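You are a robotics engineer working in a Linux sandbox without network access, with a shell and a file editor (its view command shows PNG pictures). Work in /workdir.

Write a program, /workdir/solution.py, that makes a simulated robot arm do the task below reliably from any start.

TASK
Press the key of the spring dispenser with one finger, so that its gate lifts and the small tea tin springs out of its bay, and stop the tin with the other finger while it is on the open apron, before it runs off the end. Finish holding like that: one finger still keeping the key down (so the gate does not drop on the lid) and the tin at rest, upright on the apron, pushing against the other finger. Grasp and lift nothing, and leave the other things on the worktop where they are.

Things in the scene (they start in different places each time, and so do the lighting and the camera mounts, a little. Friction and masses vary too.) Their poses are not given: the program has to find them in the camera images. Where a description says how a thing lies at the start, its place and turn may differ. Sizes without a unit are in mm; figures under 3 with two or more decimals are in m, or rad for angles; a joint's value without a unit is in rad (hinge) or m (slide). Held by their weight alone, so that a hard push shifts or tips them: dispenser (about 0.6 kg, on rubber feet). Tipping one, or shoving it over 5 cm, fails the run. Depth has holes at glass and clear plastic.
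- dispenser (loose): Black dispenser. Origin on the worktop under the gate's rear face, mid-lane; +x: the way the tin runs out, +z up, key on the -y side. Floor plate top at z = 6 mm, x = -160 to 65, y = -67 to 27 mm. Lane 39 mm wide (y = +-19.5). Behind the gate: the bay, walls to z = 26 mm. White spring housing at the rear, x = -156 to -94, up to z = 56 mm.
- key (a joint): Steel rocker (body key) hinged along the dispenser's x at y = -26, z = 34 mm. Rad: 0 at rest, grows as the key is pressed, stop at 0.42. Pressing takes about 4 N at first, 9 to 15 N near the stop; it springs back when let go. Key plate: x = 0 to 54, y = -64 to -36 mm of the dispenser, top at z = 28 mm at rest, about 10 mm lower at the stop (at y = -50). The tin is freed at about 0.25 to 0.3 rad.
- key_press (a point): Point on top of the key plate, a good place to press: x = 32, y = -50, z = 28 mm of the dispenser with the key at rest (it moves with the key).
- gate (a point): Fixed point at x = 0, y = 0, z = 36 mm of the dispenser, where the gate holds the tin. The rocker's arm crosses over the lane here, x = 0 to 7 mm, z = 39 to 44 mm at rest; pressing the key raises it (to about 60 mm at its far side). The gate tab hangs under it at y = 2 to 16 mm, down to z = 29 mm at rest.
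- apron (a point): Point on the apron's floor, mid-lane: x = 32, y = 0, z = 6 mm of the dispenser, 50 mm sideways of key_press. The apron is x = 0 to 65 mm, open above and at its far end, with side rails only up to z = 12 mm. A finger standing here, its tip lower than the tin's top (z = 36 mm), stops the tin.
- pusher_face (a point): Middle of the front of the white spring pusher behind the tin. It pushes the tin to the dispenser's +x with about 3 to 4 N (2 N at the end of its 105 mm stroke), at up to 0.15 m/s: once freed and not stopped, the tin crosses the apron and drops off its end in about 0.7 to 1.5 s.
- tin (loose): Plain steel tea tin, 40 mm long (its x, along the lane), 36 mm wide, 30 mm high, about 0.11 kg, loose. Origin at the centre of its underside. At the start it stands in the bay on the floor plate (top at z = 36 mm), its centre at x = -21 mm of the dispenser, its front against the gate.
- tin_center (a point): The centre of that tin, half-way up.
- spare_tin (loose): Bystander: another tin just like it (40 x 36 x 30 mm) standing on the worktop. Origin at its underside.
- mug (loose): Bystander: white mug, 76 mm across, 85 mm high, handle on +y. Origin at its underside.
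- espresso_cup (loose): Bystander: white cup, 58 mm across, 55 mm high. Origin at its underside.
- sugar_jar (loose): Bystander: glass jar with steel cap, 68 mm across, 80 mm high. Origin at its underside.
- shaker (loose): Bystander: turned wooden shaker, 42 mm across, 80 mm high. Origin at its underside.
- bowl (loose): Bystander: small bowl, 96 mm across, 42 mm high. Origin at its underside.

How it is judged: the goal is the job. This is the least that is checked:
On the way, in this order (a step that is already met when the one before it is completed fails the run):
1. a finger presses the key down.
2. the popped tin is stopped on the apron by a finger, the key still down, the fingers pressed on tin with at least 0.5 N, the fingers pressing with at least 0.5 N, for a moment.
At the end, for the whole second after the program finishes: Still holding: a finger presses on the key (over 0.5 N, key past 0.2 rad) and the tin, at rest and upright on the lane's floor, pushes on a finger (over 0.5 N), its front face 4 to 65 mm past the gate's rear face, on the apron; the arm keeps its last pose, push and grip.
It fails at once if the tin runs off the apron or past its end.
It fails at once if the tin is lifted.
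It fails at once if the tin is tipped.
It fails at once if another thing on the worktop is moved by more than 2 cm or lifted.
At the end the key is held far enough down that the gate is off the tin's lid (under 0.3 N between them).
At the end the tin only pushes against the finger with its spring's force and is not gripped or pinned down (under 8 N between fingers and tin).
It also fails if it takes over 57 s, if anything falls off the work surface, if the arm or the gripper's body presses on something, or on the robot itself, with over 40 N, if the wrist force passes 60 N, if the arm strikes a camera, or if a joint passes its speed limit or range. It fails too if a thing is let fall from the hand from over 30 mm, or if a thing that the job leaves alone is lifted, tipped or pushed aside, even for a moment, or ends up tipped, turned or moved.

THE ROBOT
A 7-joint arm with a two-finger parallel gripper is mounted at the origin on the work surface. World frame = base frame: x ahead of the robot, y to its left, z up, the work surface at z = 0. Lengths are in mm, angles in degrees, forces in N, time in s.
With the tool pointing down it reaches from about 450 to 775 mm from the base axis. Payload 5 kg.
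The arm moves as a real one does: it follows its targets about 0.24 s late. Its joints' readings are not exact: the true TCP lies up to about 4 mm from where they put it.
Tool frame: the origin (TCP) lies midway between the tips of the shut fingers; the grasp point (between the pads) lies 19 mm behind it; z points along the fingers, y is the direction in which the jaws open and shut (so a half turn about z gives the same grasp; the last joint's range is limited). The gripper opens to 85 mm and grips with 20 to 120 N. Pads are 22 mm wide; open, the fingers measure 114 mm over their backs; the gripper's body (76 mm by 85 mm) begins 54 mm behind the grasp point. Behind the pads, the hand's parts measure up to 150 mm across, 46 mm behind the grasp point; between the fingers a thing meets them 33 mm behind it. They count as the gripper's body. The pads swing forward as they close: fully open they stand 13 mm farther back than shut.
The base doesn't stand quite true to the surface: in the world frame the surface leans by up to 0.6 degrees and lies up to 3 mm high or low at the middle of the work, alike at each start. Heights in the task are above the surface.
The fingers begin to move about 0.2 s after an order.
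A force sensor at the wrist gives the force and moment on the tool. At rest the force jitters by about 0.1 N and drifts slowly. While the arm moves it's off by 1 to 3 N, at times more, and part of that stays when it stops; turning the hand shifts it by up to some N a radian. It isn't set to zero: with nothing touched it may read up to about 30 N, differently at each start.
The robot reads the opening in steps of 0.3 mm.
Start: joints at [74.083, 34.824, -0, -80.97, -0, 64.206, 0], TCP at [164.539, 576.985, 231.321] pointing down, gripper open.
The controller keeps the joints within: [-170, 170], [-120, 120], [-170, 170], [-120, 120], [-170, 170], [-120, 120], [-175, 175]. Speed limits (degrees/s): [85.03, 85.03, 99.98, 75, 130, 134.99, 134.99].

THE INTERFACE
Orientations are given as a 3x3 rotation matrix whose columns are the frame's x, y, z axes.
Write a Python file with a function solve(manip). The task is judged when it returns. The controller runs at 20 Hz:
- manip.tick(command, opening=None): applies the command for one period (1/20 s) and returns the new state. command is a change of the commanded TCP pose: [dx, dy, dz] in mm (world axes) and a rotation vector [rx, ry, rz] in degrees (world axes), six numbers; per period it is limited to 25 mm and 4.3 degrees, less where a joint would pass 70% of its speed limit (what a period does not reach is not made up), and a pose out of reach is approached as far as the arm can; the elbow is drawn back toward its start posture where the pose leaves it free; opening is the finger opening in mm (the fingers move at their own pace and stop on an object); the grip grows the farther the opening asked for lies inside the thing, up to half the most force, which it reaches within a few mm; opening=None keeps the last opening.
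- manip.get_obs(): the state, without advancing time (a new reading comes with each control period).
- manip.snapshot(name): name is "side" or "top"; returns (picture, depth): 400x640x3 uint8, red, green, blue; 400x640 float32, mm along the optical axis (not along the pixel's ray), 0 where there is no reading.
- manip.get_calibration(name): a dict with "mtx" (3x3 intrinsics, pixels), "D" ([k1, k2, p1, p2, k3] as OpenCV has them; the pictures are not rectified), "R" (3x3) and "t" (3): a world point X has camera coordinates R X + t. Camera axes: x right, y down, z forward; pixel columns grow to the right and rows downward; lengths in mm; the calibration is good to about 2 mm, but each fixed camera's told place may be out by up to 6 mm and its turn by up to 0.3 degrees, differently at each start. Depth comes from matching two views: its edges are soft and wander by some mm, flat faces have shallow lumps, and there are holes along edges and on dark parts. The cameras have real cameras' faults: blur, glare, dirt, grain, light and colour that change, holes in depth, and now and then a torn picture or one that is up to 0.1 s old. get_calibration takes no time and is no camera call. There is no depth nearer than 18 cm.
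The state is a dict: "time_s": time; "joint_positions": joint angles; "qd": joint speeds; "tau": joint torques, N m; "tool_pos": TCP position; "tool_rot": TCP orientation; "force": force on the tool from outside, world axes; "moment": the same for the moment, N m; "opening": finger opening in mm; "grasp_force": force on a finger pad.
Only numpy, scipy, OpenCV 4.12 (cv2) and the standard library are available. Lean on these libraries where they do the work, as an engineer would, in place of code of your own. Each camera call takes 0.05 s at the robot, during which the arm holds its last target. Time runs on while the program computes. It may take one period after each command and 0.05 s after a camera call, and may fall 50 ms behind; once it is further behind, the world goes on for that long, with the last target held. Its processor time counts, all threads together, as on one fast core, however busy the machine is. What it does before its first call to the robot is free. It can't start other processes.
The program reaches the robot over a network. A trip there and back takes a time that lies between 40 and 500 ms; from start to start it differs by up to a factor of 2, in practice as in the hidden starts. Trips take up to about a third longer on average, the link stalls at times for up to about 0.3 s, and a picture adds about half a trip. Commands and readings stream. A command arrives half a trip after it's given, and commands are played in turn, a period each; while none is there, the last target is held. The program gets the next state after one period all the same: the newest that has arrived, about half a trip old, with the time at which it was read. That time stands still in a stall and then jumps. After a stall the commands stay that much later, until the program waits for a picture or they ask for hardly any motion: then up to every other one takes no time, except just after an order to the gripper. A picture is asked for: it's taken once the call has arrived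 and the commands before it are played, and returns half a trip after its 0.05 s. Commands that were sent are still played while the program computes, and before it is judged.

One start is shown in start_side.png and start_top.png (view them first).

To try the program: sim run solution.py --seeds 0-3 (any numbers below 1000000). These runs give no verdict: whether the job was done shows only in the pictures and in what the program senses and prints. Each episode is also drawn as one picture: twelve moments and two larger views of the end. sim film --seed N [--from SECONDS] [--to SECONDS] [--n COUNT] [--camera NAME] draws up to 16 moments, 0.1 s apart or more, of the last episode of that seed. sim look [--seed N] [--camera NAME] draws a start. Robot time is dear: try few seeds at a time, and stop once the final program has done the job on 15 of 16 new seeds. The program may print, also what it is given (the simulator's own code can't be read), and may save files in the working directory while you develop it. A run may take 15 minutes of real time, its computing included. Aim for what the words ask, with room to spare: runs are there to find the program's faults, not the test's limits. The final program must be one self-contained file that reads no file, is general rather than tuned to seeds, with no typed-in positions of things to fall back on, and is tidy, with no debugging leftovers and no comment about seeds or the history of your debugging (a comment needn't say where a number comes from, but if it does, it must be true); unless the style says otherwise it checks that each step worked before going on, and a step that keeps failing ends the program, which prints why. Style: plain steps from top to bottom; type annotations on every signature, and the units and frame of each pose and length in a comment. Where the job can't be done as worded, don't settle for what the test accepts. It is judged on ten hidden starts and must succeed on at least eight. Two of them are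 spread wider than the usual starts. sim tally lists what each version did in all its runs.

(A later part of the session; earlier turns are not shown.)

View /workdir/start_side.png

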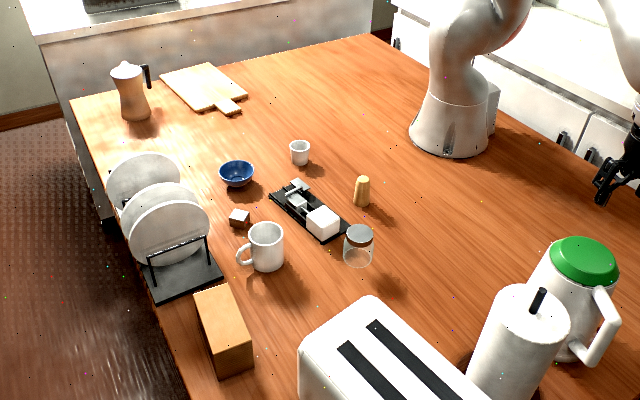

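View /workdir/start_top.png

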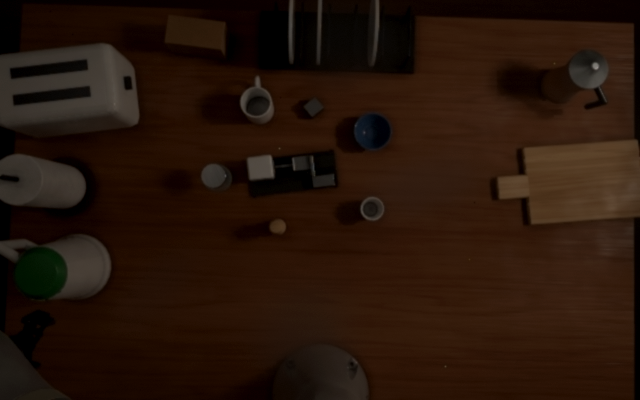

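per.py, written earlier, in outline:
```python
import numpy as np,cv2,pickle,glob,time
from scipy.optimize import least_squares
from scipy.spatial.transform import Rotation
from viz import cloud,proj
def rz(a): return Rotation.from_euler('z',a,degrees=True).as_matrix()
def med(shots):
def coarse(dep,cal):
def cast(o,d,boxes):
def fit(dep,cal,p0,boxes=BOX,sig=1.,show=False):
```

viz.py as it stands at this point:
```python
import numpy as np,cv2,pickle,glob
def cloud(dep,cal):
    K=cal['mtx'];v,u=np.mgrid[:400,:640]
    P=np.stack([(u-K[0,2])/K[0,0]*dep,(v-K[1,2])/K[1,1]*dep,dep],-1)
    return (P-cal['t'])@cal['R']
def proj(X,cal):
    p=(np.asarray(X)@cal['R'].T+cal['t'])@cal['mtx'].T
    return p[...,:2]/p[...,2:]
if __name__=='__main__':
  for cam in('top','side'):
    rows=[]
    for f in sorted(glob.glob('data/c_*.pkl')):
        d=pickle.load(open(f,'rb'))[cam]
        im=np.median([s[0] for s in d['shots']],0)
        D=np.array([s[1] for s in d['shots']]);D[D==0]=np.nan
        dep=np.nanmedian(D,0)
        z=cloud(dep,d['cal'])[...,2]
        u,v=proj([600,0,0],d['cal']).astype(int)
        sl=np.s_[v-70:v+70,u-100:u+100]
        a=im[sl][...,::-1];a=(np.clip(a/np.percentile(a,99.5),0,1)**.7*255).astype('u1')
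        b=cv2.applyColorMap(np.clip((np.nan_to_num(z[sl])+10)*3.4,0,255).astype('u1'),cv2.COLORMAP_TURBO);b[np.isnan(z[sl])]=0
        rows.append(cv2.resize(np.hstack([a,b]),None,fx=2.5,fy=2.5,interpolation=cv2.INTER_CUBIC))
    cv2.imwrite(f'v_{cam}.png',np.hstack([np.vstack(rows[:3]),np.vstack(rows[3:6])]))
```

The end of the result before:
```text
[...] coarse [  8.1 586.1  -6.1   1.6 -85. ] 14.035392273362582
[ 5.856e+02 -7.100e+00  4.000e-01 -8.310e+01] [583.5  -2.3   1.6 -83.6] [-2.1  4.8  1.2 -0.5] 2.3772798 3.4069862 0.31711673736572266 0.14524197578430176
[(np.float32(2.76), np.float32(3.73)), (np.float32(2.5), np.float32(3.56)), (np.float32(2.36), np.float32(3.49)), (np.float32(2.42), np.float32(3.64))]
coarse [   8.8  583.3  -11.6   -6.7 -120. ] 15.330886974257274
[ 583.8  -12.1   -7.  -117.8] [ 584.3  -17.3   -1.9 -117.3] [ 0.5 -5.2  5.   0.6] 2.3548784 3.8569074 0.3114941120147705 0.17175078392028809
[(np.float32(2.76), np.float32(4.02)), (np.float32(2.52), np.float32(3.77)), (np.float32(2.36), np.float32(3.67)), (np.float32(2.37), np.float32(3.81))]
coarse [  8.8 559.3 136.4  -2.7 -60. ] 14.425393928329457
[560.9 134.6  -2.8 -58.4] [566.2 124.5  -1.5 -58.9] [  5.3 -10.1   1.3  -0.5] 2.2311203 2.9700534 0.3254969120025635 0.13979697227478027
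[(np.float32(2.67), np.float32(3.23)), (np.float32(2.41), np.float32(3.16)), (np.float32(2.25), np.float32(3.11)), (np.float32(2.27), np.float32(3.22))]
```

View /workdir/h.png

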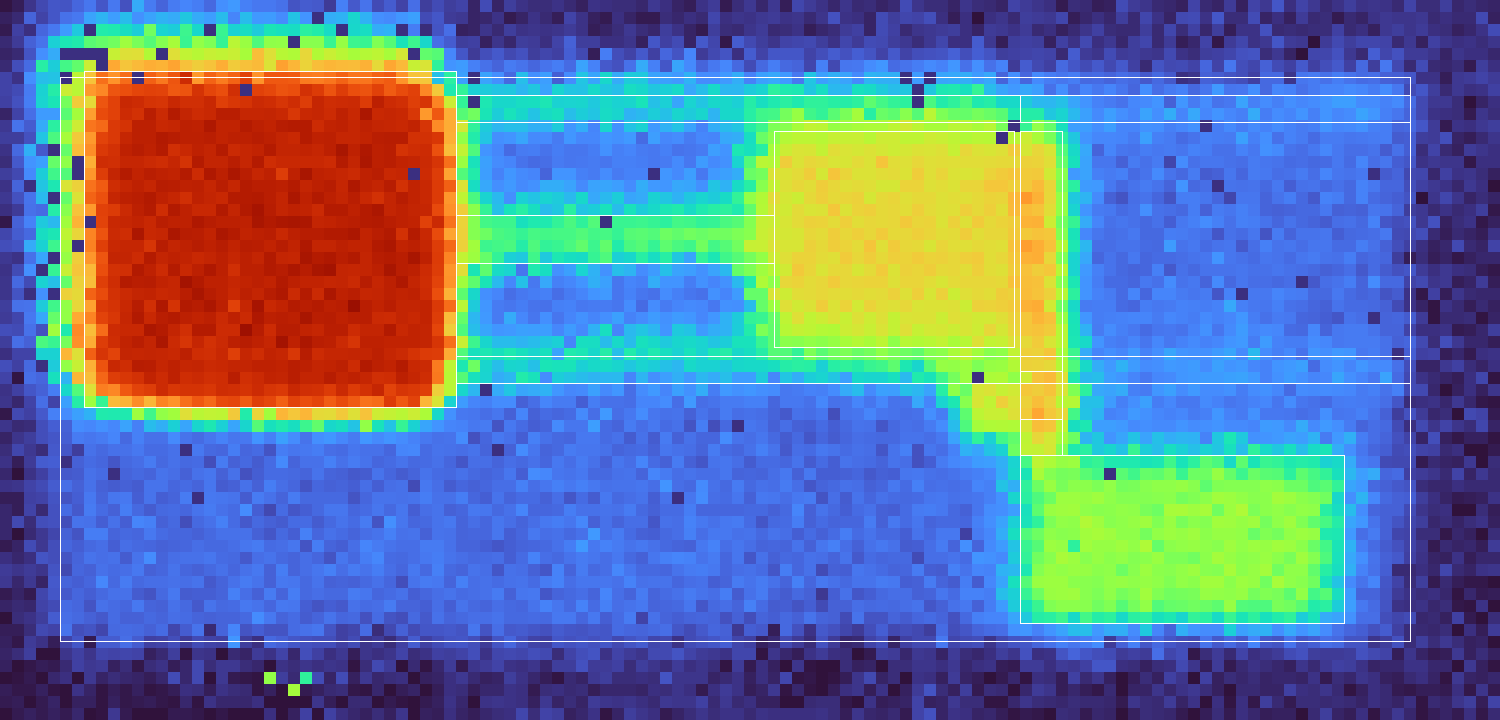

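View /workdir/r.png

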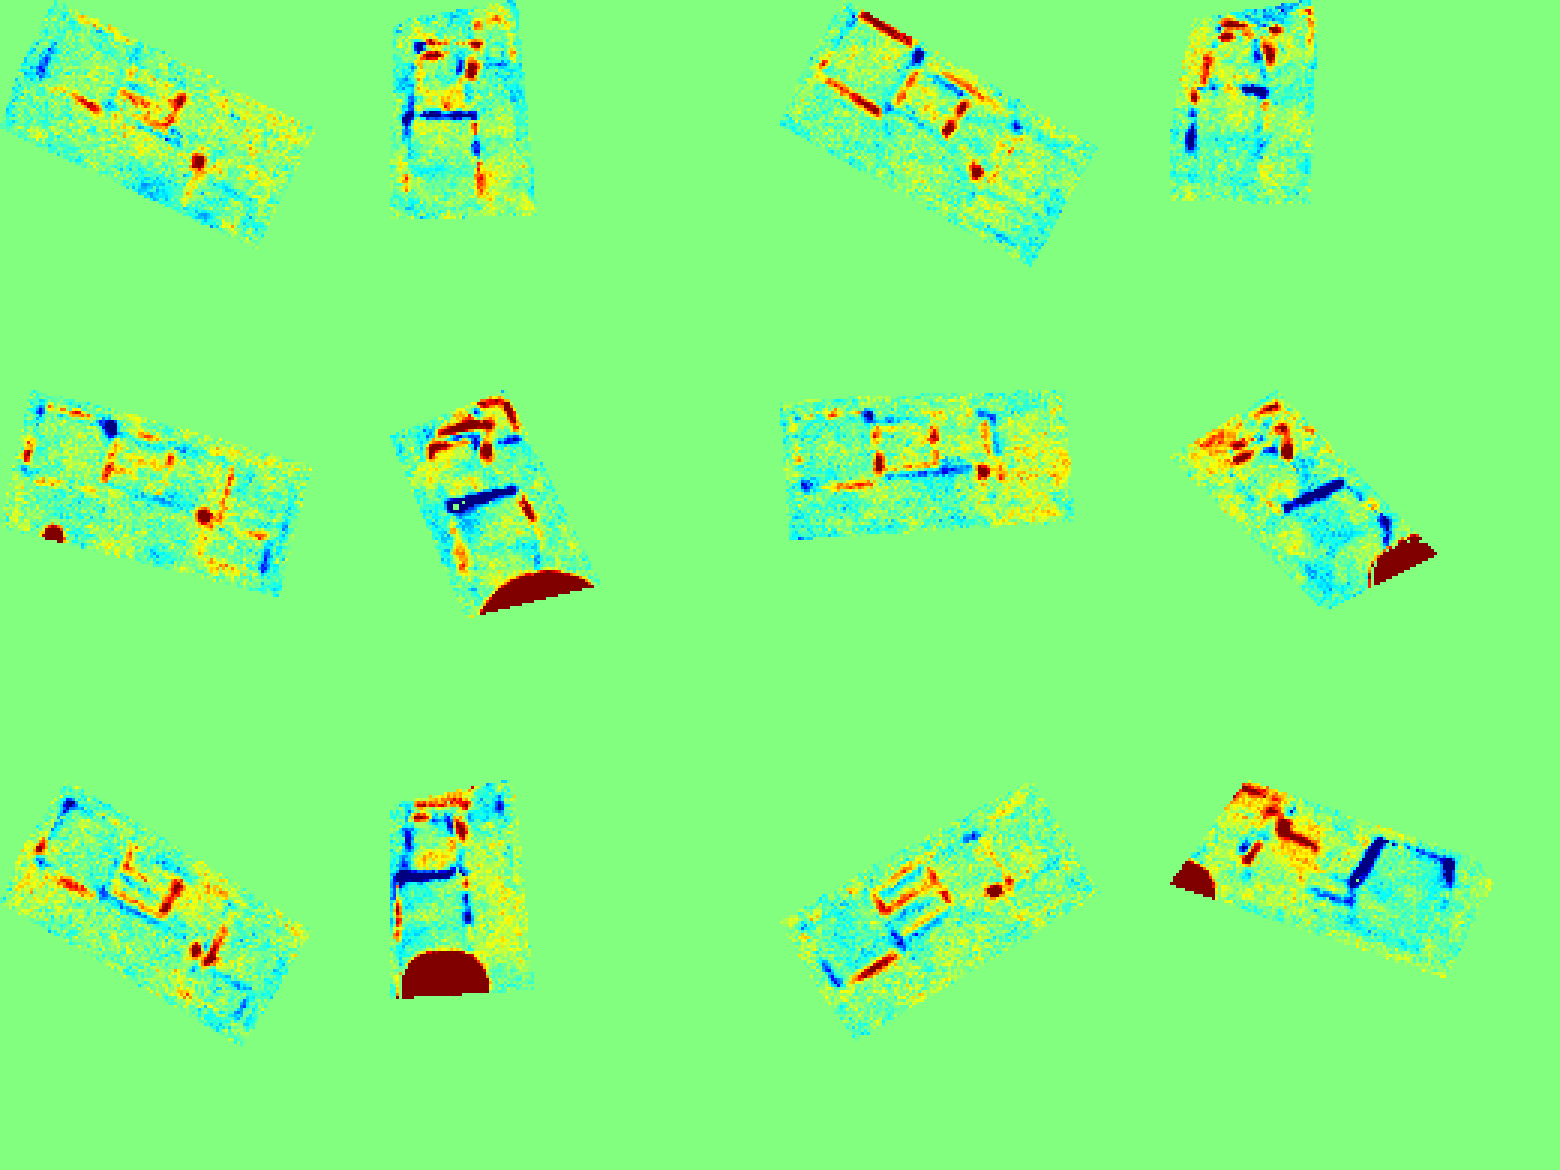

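```bash
cd /workdir; cat > ob.py <<'E'
from per import *
ims=[]
for f in sorted(glob.glob('data/c_*.pkl'))[:2]:
    d=pickle.load(open(f,'rb'))
    P=np.vstack([cloud(med(d[c]['shots']),d[c]['cal']).reshape(-1,3) for c in('top','side')]);P=P[np.isfinite(P[:,0])]
    from scipy.stats import binned_statistic_2d
    H=binned_statistic_2d(P[:,0],P[:,1],P[:,2],'max',bins=[np.arange(-100,1001,5),np.arange(-500,901,5)]).statistic
    im=cv2.resize(cv2.applyColorMap(np.clip(np.nan_to_num(H)*.6+10,0,255).astype('u1'),cv2.COLORMAP_TURBO),None,fx=3,fy=3,interpolation=0)
    for x in range(0,1000,100):cv2.line(im,(0,int((x+100)*.6)),(2000,int((x+100)*.6)),(255,255,255));cv2.putText(im,str(x),(0,int((x+100)*.6)),0,.5,(255,255,255))
    for y in range(-400,900,100):cv2.line(im,(int((y+500)*.6),0),(int((y+500)*.6),2000),(255,255,255));cv2.putText(im,str(y),(int((y+500)*.6),15),0,.5,(255,255,255))
    ims.append(im)
    for x0,x1,y0,y1 in[(270,420,500,700),(450,620,500,750),(650,850,400,700),(850,1000,-200,200)]:
        print(np.percentile(P[(P[:,0]>x0)&(P[:,0]<x1)&(P[:,1]>y0)&(P[:,1]<y1),2],99.5))
cv2.imwrite('h.png',np.hstack(ims))
E
python ob.py
```

View /workdir/h.png

```text
217.2139446487447
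268.3064635138729
195.53270993850472
184.24594861330695
214.31605962192307
265.3879068713588
191.26731464242687
180.96772903774178
```

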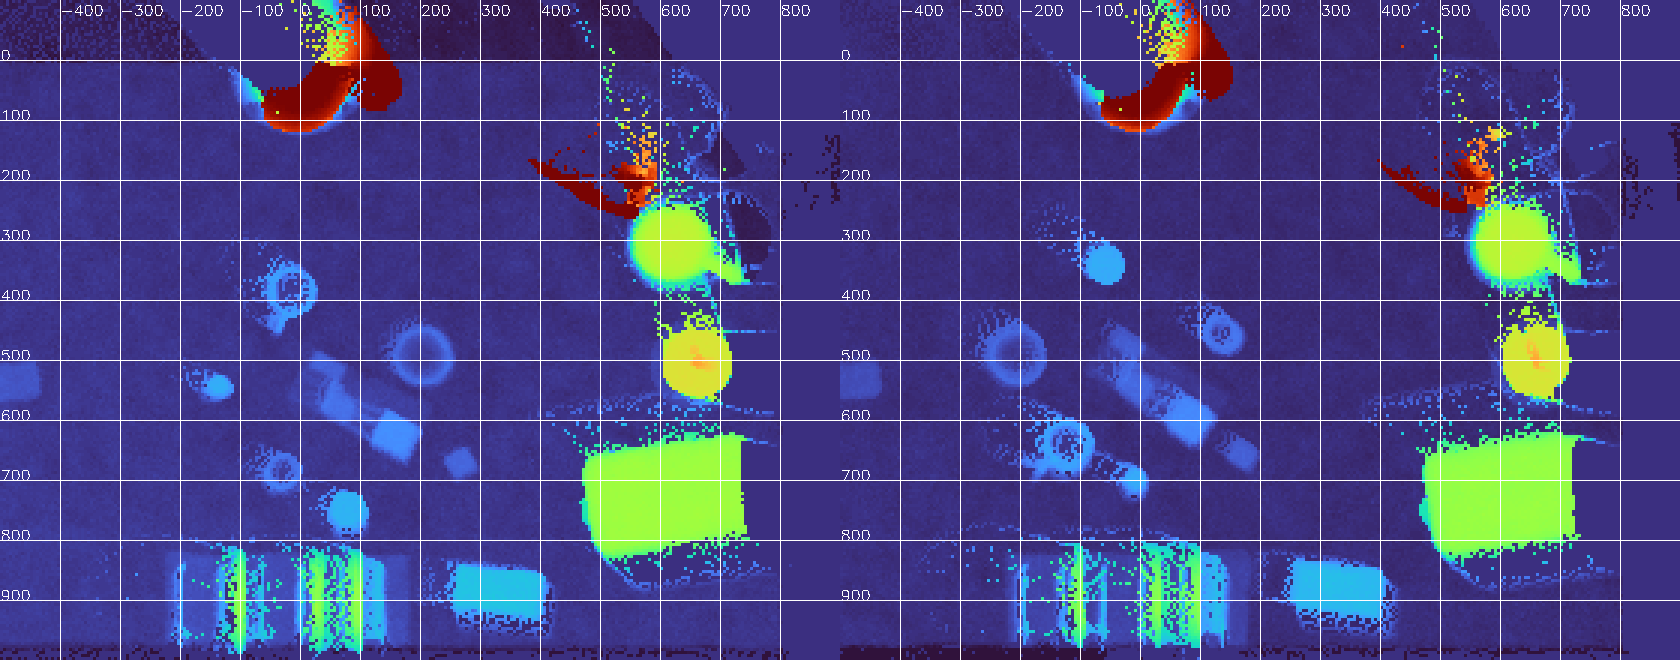

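```bash
cd /workdir; sed -n '/^BOX/,/^if __name/p' per.py | sed '$d' > body.txt; (echo "import numpy as np,cv2,pickle
from scipy.optimize import least_squares
from scipy.spatial.transform import Rotation"; sed -n '/^def cloud/,/^if __name/p' viz.py | sed '$d'; cat body.txt; cat <<'E'
def down(y): return rz(y)@np.diag([1,-1,-1])
def move(m,p,yaw,v=200):
    s=m.get_obs();dp=p-s['tool_pos'];dr=Rotation.from_matrix(down(yaw)@s['tool_rot'].T).as_rotvec(degrees=True)
    n=int(max(np.linalg.norm(dp)/v,np.linalg.norm(dr)/40,.4)*20*1.5)
    for w in np.diff((1-np.cos(np.linspace(0,np.pi,n+1)))/2): m.tick(np.r_[dp,dr]*w)
    for i in range(22): s=m.tick(np.zeros(6))
    print(s['time_s'],(s['tool_pos']-p).round(2),s['joint_positions'].round(),s['force'].round(1),s['opening'])
    return s
def solve(m):
    d={}
    for n in ("top","side"):
        d[n]=dict(cal=m.get_calibration(n),shots=[m.snapshot(n) for _ in range(3)])
    dt=med(d['top']['shots']);ds=med(d['side']['shots'])
    pt=fit(dt,d['top']['cal'],coarse(dt,d['top']['cal']))[0];ps=fit(ds,d['side']['cal'],pt)[0]
    p=(pt+ps)/2;print(pt,ps);d['pt']=pt;d['ps']=ps
    yaw=(p[3]+90)%180-90
    s=m.tick(np.zeros(6),46)
    move(m,s['tool_pos']+[0,0,50],74)
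    g=p[:3]+rz(p[3])@[36,-24,0]
    move(m,np.array([400,380,280.]),(74+yaw)/2)
    move(m,np.r_[g[:2],200],yaw)
    d['hover']=[]
    for z in(110,75,55):
        s=move(m,g+[0,0,z],yaw)
        d['hover'].append((s,[m.snapshot('side') for _ in range(3)],m.snapshot('top')))
    log=[]
    for i in range(20): s=m.tick(np.zeros(6))
    f0=s['force'];c=55
    while c>8 and s['force'][2]-f0[2]<16:
        dz=.8 if c>36 else .2;c-=dz
        s=m.tick([0,0,-dz,0,0,0]);log.append((c,s))
    for i in range(40): s=m.tick(np.zeros(6));log.append((c,s))
    for c,s in log[::4]:print(round(c,1),round(s['time_s'],2),((s['tool_pos']-p[:3])@rz(p[3])).round(2),((s['force']-f0)@rz(p[3])).round(1),round(s['opening'],1),round(s['grasp_force'],1))
    d['log']=log;d['end']=[m.snapshot('side') for _ in range(3)]
    pickle.dump(d,open('/workdir/data/h_%d.pkl'%int(abs(d['top']['cal']['t'][0])*1000),'wb'))
E
) > hov.py; sim run hov.py --seeds 0-1; ls pics
```

```text
seed 0: ran (31.03 s, 0.56 s of it while the program computed)
  peaks (forces smoothed over 0.04 s; joint_speed as a share of its limit): {'wrist_N': 27.35, 'joint_speed': 0.25}
  printed:
    coarse [   8.7  535.3  -23.6   -1.6 -120. ] 12.786109640928458
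    [ 533.33568297  -23.6153509    -1.58315161 -121.59554982] [ 525.3757676   -25.36694214   -4.14477219 -122.0473263 ]
    3.9333 [-0.   -0.   -0.01] [ 74.  32.  -0. -78.   0.  70.   0.] [  4.6   9.5 -16.3] 45.87
    7.3333 [-0.    0.    0.01] [ 46.  26.  -4. -87.   2.  67. -24.] [  5.    9.6 -15.9] 45.87
    11.6917 [-0.  0. -0.] [   0.   25.   -7. -103.    3.   53.  -66.] [  5.4   9.3 -15.8] 45.87
    13.4333 [ 0.   -0.01  0.02] [  -2.   34.   -3. -106.    3.   41.  -65.] [  5.5   9.2 -15.5] 45.87
    16.2917 [0.   0.   0.01] [  -3.   37.   -2. -106.    2.   36.  -65.] [  5.7   9.3 -15.7] 45.87
    19.1167 [0. 0. 0.] [  -4.   40.   -1. -106.    1.   34.  -64.] [  5.9   9.2 -15.5] 45.87
    54.2 21.27 [ 36. -24.  55.] [-0.2 -0.4  0.3] 45.9 0.0
    51.0 21.48 [ 36.   -24.    54.98] [-0.  -0.4  0.5] 45.9 0.0
    47.8 21.67 [ 35.99 -23.99  53.69] [-0.3 -0.5 -0.1] 45.9 0.0
    44.6 21.87 [ 35.99 -23.99  50.96] [-0.2 -0.2  0.9] 45.9 0.0
    41.4 22.07 [ 35.99 -23.99  47.85] [-0.1 -0.1  0.9] 45.9 0.0
    38.2 22.15 [ 36.   -23.99  46.53] [-0.  -0.6 -0.3] 45.9 0.0
    35.6 22.47 [ 36.01 -24.01  41.85] [ 0.  -0.7 -0.1] 45.9 0.0
    34.8 22.67 [ 36.   -23.98  39.92] [ 0.3 -0.5  0.3] 45.9 0.0
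    34.0 22.88 [ 35.99 -24.01  37.15] [-0.5 -0.6  0.1] 45.9 0.0
    33.2 23.07 [ 35.99 -24.01  35.59] [ 0.4 -0.7  0.7] 45.9 0.0
    32.4 23.27 [ 36.  -24.   34.6] [ 0.1 -0.5  0.2] 45.9 0.0
    31.6 23.47 [ 36.   -24.    33.76] [ 0.3 -0.3  0.1] 45.9 0.0
    30.8 23.67 [ 36.   -24.    32.95] [ 0.3 -0.8 -0.1] 45.9 0.0
    30.0 23.88 [ 36.   -24.    32.12] [ 0.  -0.4  0.8] 45.9 0.0
    29.2 24.06 [ 36.   -24.    31.39] [ 0.  -0.5 -0.2] 45.9 0.0
    28.4 24.06 [ 36.   -24.    31.39] [ 0.  -0.5 -0.2] 45.9 0.0
    27.6 24.48 [ 36.   -24.    29.77] [ 0.3 -0.5  0.2] 45.9 0.0
    26.8 24.66 [ 36.   -24.    29.14] [-0.3 -0.7  0.3] 45.9 0.0
    26.0 24.88 [ 36.   -24.    28.31] [-0.1 -0.7  0.2] 45.9 0.0
    25.2 25.07 [ 36.   -24.    27.55] [-0.2 -0.3  0.2] 45.9 0.0
    24.4 25.27 [ 36.   -24.    26.75] [ 0.3 -0.4  1.7] 45.9 0.9
    23.6 25.48 [ 35.98 -23.89  26.02] [0.2 0.  5.4] 45.9 2.7
    22.8 25.65 [ 35.96 -23.77  25.37] [0.8 1.  6.7] 45.9 3.1
    22.0 25.85 [ 35.94 -23.62  24.63] [1.1 2.2 8. ] 45.9 3.7
    21.2 26.07 [ 35.92 -23.45  23.82] [1.4 3.6 9.8] 45.9 4.3
    20.4 26.26 [ 35.89 -23.28  23.12] [ 1.5  4.9 10.9] 45.9 4.8
    19.6 26.46 [ 35.87 -23.09  22.39] [ 1.9  6.2 12.8] 45.9 5.4
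    18.8 26.67 [ 35.84 -22.93  21.6 ] [ 1.5  7.6 12.6] 45.9 5.0
    18.2 26.86 [ 35.87 -22.74  20.95] [ 3.6  8.  18.9] 45.9 7.7
    18.2 26.92 [ 35.86 -22.67  20.75] [ 3.6  8.7 19.5] 45.9 8.0
    18.2 27.26 [ 35.85 -22.42  19.51] [ 4.1 10.4 23. ] 45.9 9.1
    18.2 27.48 [ 35.86 -22.47  19.02] [ 4.1  9.4 22.6] 45.9 8.9
    18.2 27.66 [ 35.86 -22.46  18.95] [ 4.1  9.6 23.8] 45.9 9.1
    18.2 27.87 [ 35.85 -22.45  18.93] [ 4.5  9.6 23.8] 45.9 9.1
    18.2 28.07 [ 35.86 -22.45  18.93] [ 4.3  9.5 24.3] 45.9 9.1
    18.2 28.27 [ 35.85 -22.45  18.93] [ 4.1  9.5 23.6] 45.9 9.1
    18.2 28.42 [ 35.85 -22.45  18.93] [ 4.3  9.2 24.2] 45.9 9.1
    18.2 28.42 [ 35.85 -22.45  18.93] [ 4.3  9.2 24.2] 45.9 9.1
seed 1: ran (33.2 s, 0.55 s of it while the program computed)
  peaks (forces smoothed over 0.04 s; joint_speed as a share of its limit): {'wrist_N': 45.89, 'joint_speed': 0.2}
  printed:
    coarse [  9.1 559.3 136.4  -2.6 -60. ] 14.439729515666386
    [560.88442854 134.61606049  -2.80878392 -58.45477127] [566.15876466 124.61329934  -1.60331781 -58.88664394]
    4.175 [ 0.   -0.   -0.01] [ 74.  32.  -0. -78.   0.  70.   0.] [ 1.5 -8.7 -4.3] 45.87
    7.725 [-0.01  0.    0.01] [ 51.  26. -10. -87.   5.  67.  32.] [-1.2 -9.  -4.2] 45.87
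    11.3667 [-0.   -0.   -0.01] [ 17.  34. -12. -89.   8.  58.  62.] [-2.2 -6.6 -4.1] 45.87
    13.1167 [ 0.01 -0.    0.03] [ 13.  41.  -6. -92.   5.  47.  64.] [-2.2 -6.6 -3.8] 45.87
    16.15 [-0.   -0.    0.01] [ 11.  44.  -3. -92.   3.  44.  65.] [-2.2 -6.6 -4. ] 45.87
    19.2417 [0.   0.   0.01] [ 10.  46.  -2. -92.   2.  42.  66.] [-2.2 -6.5 -4. ] 45.87
    54.2 21.61 [ 36. -24.  55.] [-0.  -0.2  0.2] 45.9 0.0
    51.0 21.8 [ 36. -24.  55.] [-0.1 -0.1  0.1] 45.9 0.0
    47.8 21.99 [ 36.01 -23.98  54.22] [-0.  -0.3  0.1] 45.9 0.0
    44.6 22.21 [ 36.   -23.99  51.46] [-0.2  0.3 -0.1] 45.9 0.0
    41.4 22.4 [ 36.   -23.99  48.51] [-0.7  0.   0. ] 45.9 0.0
    38.2 22.6 [ 36.   -23.99  45.34] [-0.7  0.4  0.5] 45.9 0.0
    35.6 22.79 [ 36.   -24.    42.28] [-0.3  0.1  0.1] 45.9 0.0
    34.8 22.99 [ 36.   -23.99  39.08] [-0.1  0.5  0.2] 45.9 0.0
    34.0 23.2 [ 36.   -24.01  36.39] [-0.3  0.4 -0. ] 45.9 0.0
    33.2 23.4 [ 36.   -24.    35.11] [-0.1 -0.  -0. ] 45.9 0.0
    32.4 23.6 [ 36.   -24.    34.21] [-0.2  0.1  0.1] 45.9 0.0
    31.6 23.81 [ 36.   -24.    33.36] [0.  0.  0.1] 45.9 0.0
    30.8 24.01 [ 36.   -24.    32.56] [-0.5  0.2  0.1] 45.9 0.0
    30.0 24.2 [ 36.   -24.    31.79] [-0.3 -0.   0.3] 45.9 0.0
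    29.2 24.4 [ 36.   -24.    30.99] [-0.2  0.2 -0.2] 45.9 0.0
    28.4 24.6 [ 36.01 -24.    30.19] [-0.4 -0.1 -0.2] 45.9 0.0
    27.6 24.8 [ 36.   -24.    29.39] [-0.5  0.2 -0.3] 45.9 0.0
    26.8 25.0 [ 36.   -24.    28.59] [ 0.1  0.2 -0. ] 45.9 0.0
    26.0 25.19 [ 36.   -24.    27.82] [0.2 0.3 0. ] 45.9 0.0
    25.2 25.39 [ 36.   -24.    27.02] [-0.6 -0.2  0. ] 45.9 0.0
    24.4 25.6 [ 36.   -24.    26.19] [-0.4  0.2  0.2] 45.9 0.0
    23.6 25.81 [ 36.01 -23.95  25.43] [-1.  -0.1  3.7] 45.9 1.8
    22.8 25.98 [ 36.   -23.85  24.78] [-1.   0.7  4.2] 45.9 2.2
    22.0 26.21 [ 36.   -23.72  23.94] [-1.   2.2  5.1] 45.9 2.6
    21.2 26.39 [ 36.   -23.59  23.26] [-1.3  2.6  5.8] 45.9 2.9
    20.4 26.6 [ 36.   -23.45  22.49] [-1.8  4.   6.9] 45.9 3.3
    19.6 26.8 [ 36.   -23.3   21.75] [-1.8  4.7  8.4] 45.9 3.6
    18.8 26.99 [ 36.   -23.19  21.04] [-2.2  5.8  9. ] 45.9 3.9
    18.0 27.2 [ 36.02 -23.11  20.38] [-2.   6.4 10.1] 45.9 4.2
    17.2 27.41 [ 36.08 -23.39  19.53] [-1.1  4.3  7.9] 45.9 3.3
    16.4 27.61 [ 36.17 -23.19  18.92] [-0.6  5.  12.8] 45.9 5.7
    15.6 27.79 [ 36.22 -23.11  18.23] [-0.2  5.2 13.2] 45.9 5.7
    14.8 27.99 [ 36.27 -23.05  17.47] [ 0.8  4.8 13.2] 45.9 5.7
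    14.0 28.2 [ 36.33 -23.06  16.65] [ 0.7  5.6 14.2] 45.9 6.1
    13.2 28.4 [ 36.36 -23.02  15.88] [ 2.   4.9 14.1] 45.9 6.0
    12.4 28.6 [ 36.4  -23.06  15.07] [ 2.   5.  15.1] 45.9 6.3
    11.6 28.81 [ 36.42 -23.06  14.27] [ 2.   4.5 18. ] 45.9 7.6
    11.6 29.01 [ 36.44 -22.94  13.72] [ 0.3  3.3 29. ] 46.1 12.9
    11.6 29.2 [ 36.44 -22.82  13.23] [-0.8  1.7 39.6] 46.1 17.9
    11.6 29.39 [ 36.45 -22.77  13.02] [-1.4  1.1 44.4] 46.1 20.2
    11.6 29.6 [ 36.45 -22.75  12.97] [-1.4  0.7 45.4] 46.1 20.7
    11.6 29.8 [ 36.45 -22.75  12.96] [-1.5  0.5 45.7] 46.1 20.8
    11.6 30.0 [ 36.45 -22.74  12.96] [-1.6  0.6 45.6] 46.1 20.8
    11.6 30.2 [ 36.45 -22.74  12.96] [-1.5  0.4 45.6] 46.1 20.8
    11.6 30.39 [ 36.45 -22.74  12.96] [-1.6  0.3 45.7] 46.1 20.8
    11.6 30.6 [ 36.45 -22.74  12.97] [-1.7  0.7 45.7] 46.1 20.8
    11.6 30.81 [ 36.45 -22.74  12.96] [-1.6  0.5 45.9] 46.1 20.8
seed 0 drawn, picture: /workdir/pics/film_8_0.png
seed 1 drawn, picture: /workdir/pics/film_8_1.png
2 run
film_8_0.png
film_8_1.png
```

View /workdir/pics/film_8_0.png

View /workdir/pics/film_8_1.png

```bash
cd /workdir; cat > hv.py <<'E'
from per import *
rows=[]
for f in sorted(glob.glob('data/h_*.pkl')):
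    d=pickle.load(open(f,'rb'));cal=d['side']['cal'];A=[];B=[]
    for s,sh in [h[:2] for h in d['hover']]+[(d['log'][-1][1],d['end'])]:
        u,v=proj(s['tool_pos'],cal).astype(int);sl=np.s_[v-45:v+35,u-45:u+45]
        A.append(np.median([x[0] for x in sh],0)[sl][...,::-1].astype('u1'))
        z=med(sh)[sl]-(cal['R']@s['tool_pos']+cal['t'])[2]
        b=cv2.applyColorMap(np.clip(np.nan_to_num(z)*1.2+110,0,255).astype('u1'),cv2.COLORMAP_TURBO);b[np.isnan(z)]=0;B.append(b)
    rows+=[np.hstack(A),np.hstack(B)]
cv2.imwrite('h.png',cv2.resize(np.vstack(rows),None,fx=5,fy=5,interpolation=0))
E
python hv.py
```

View /workdir/h.png

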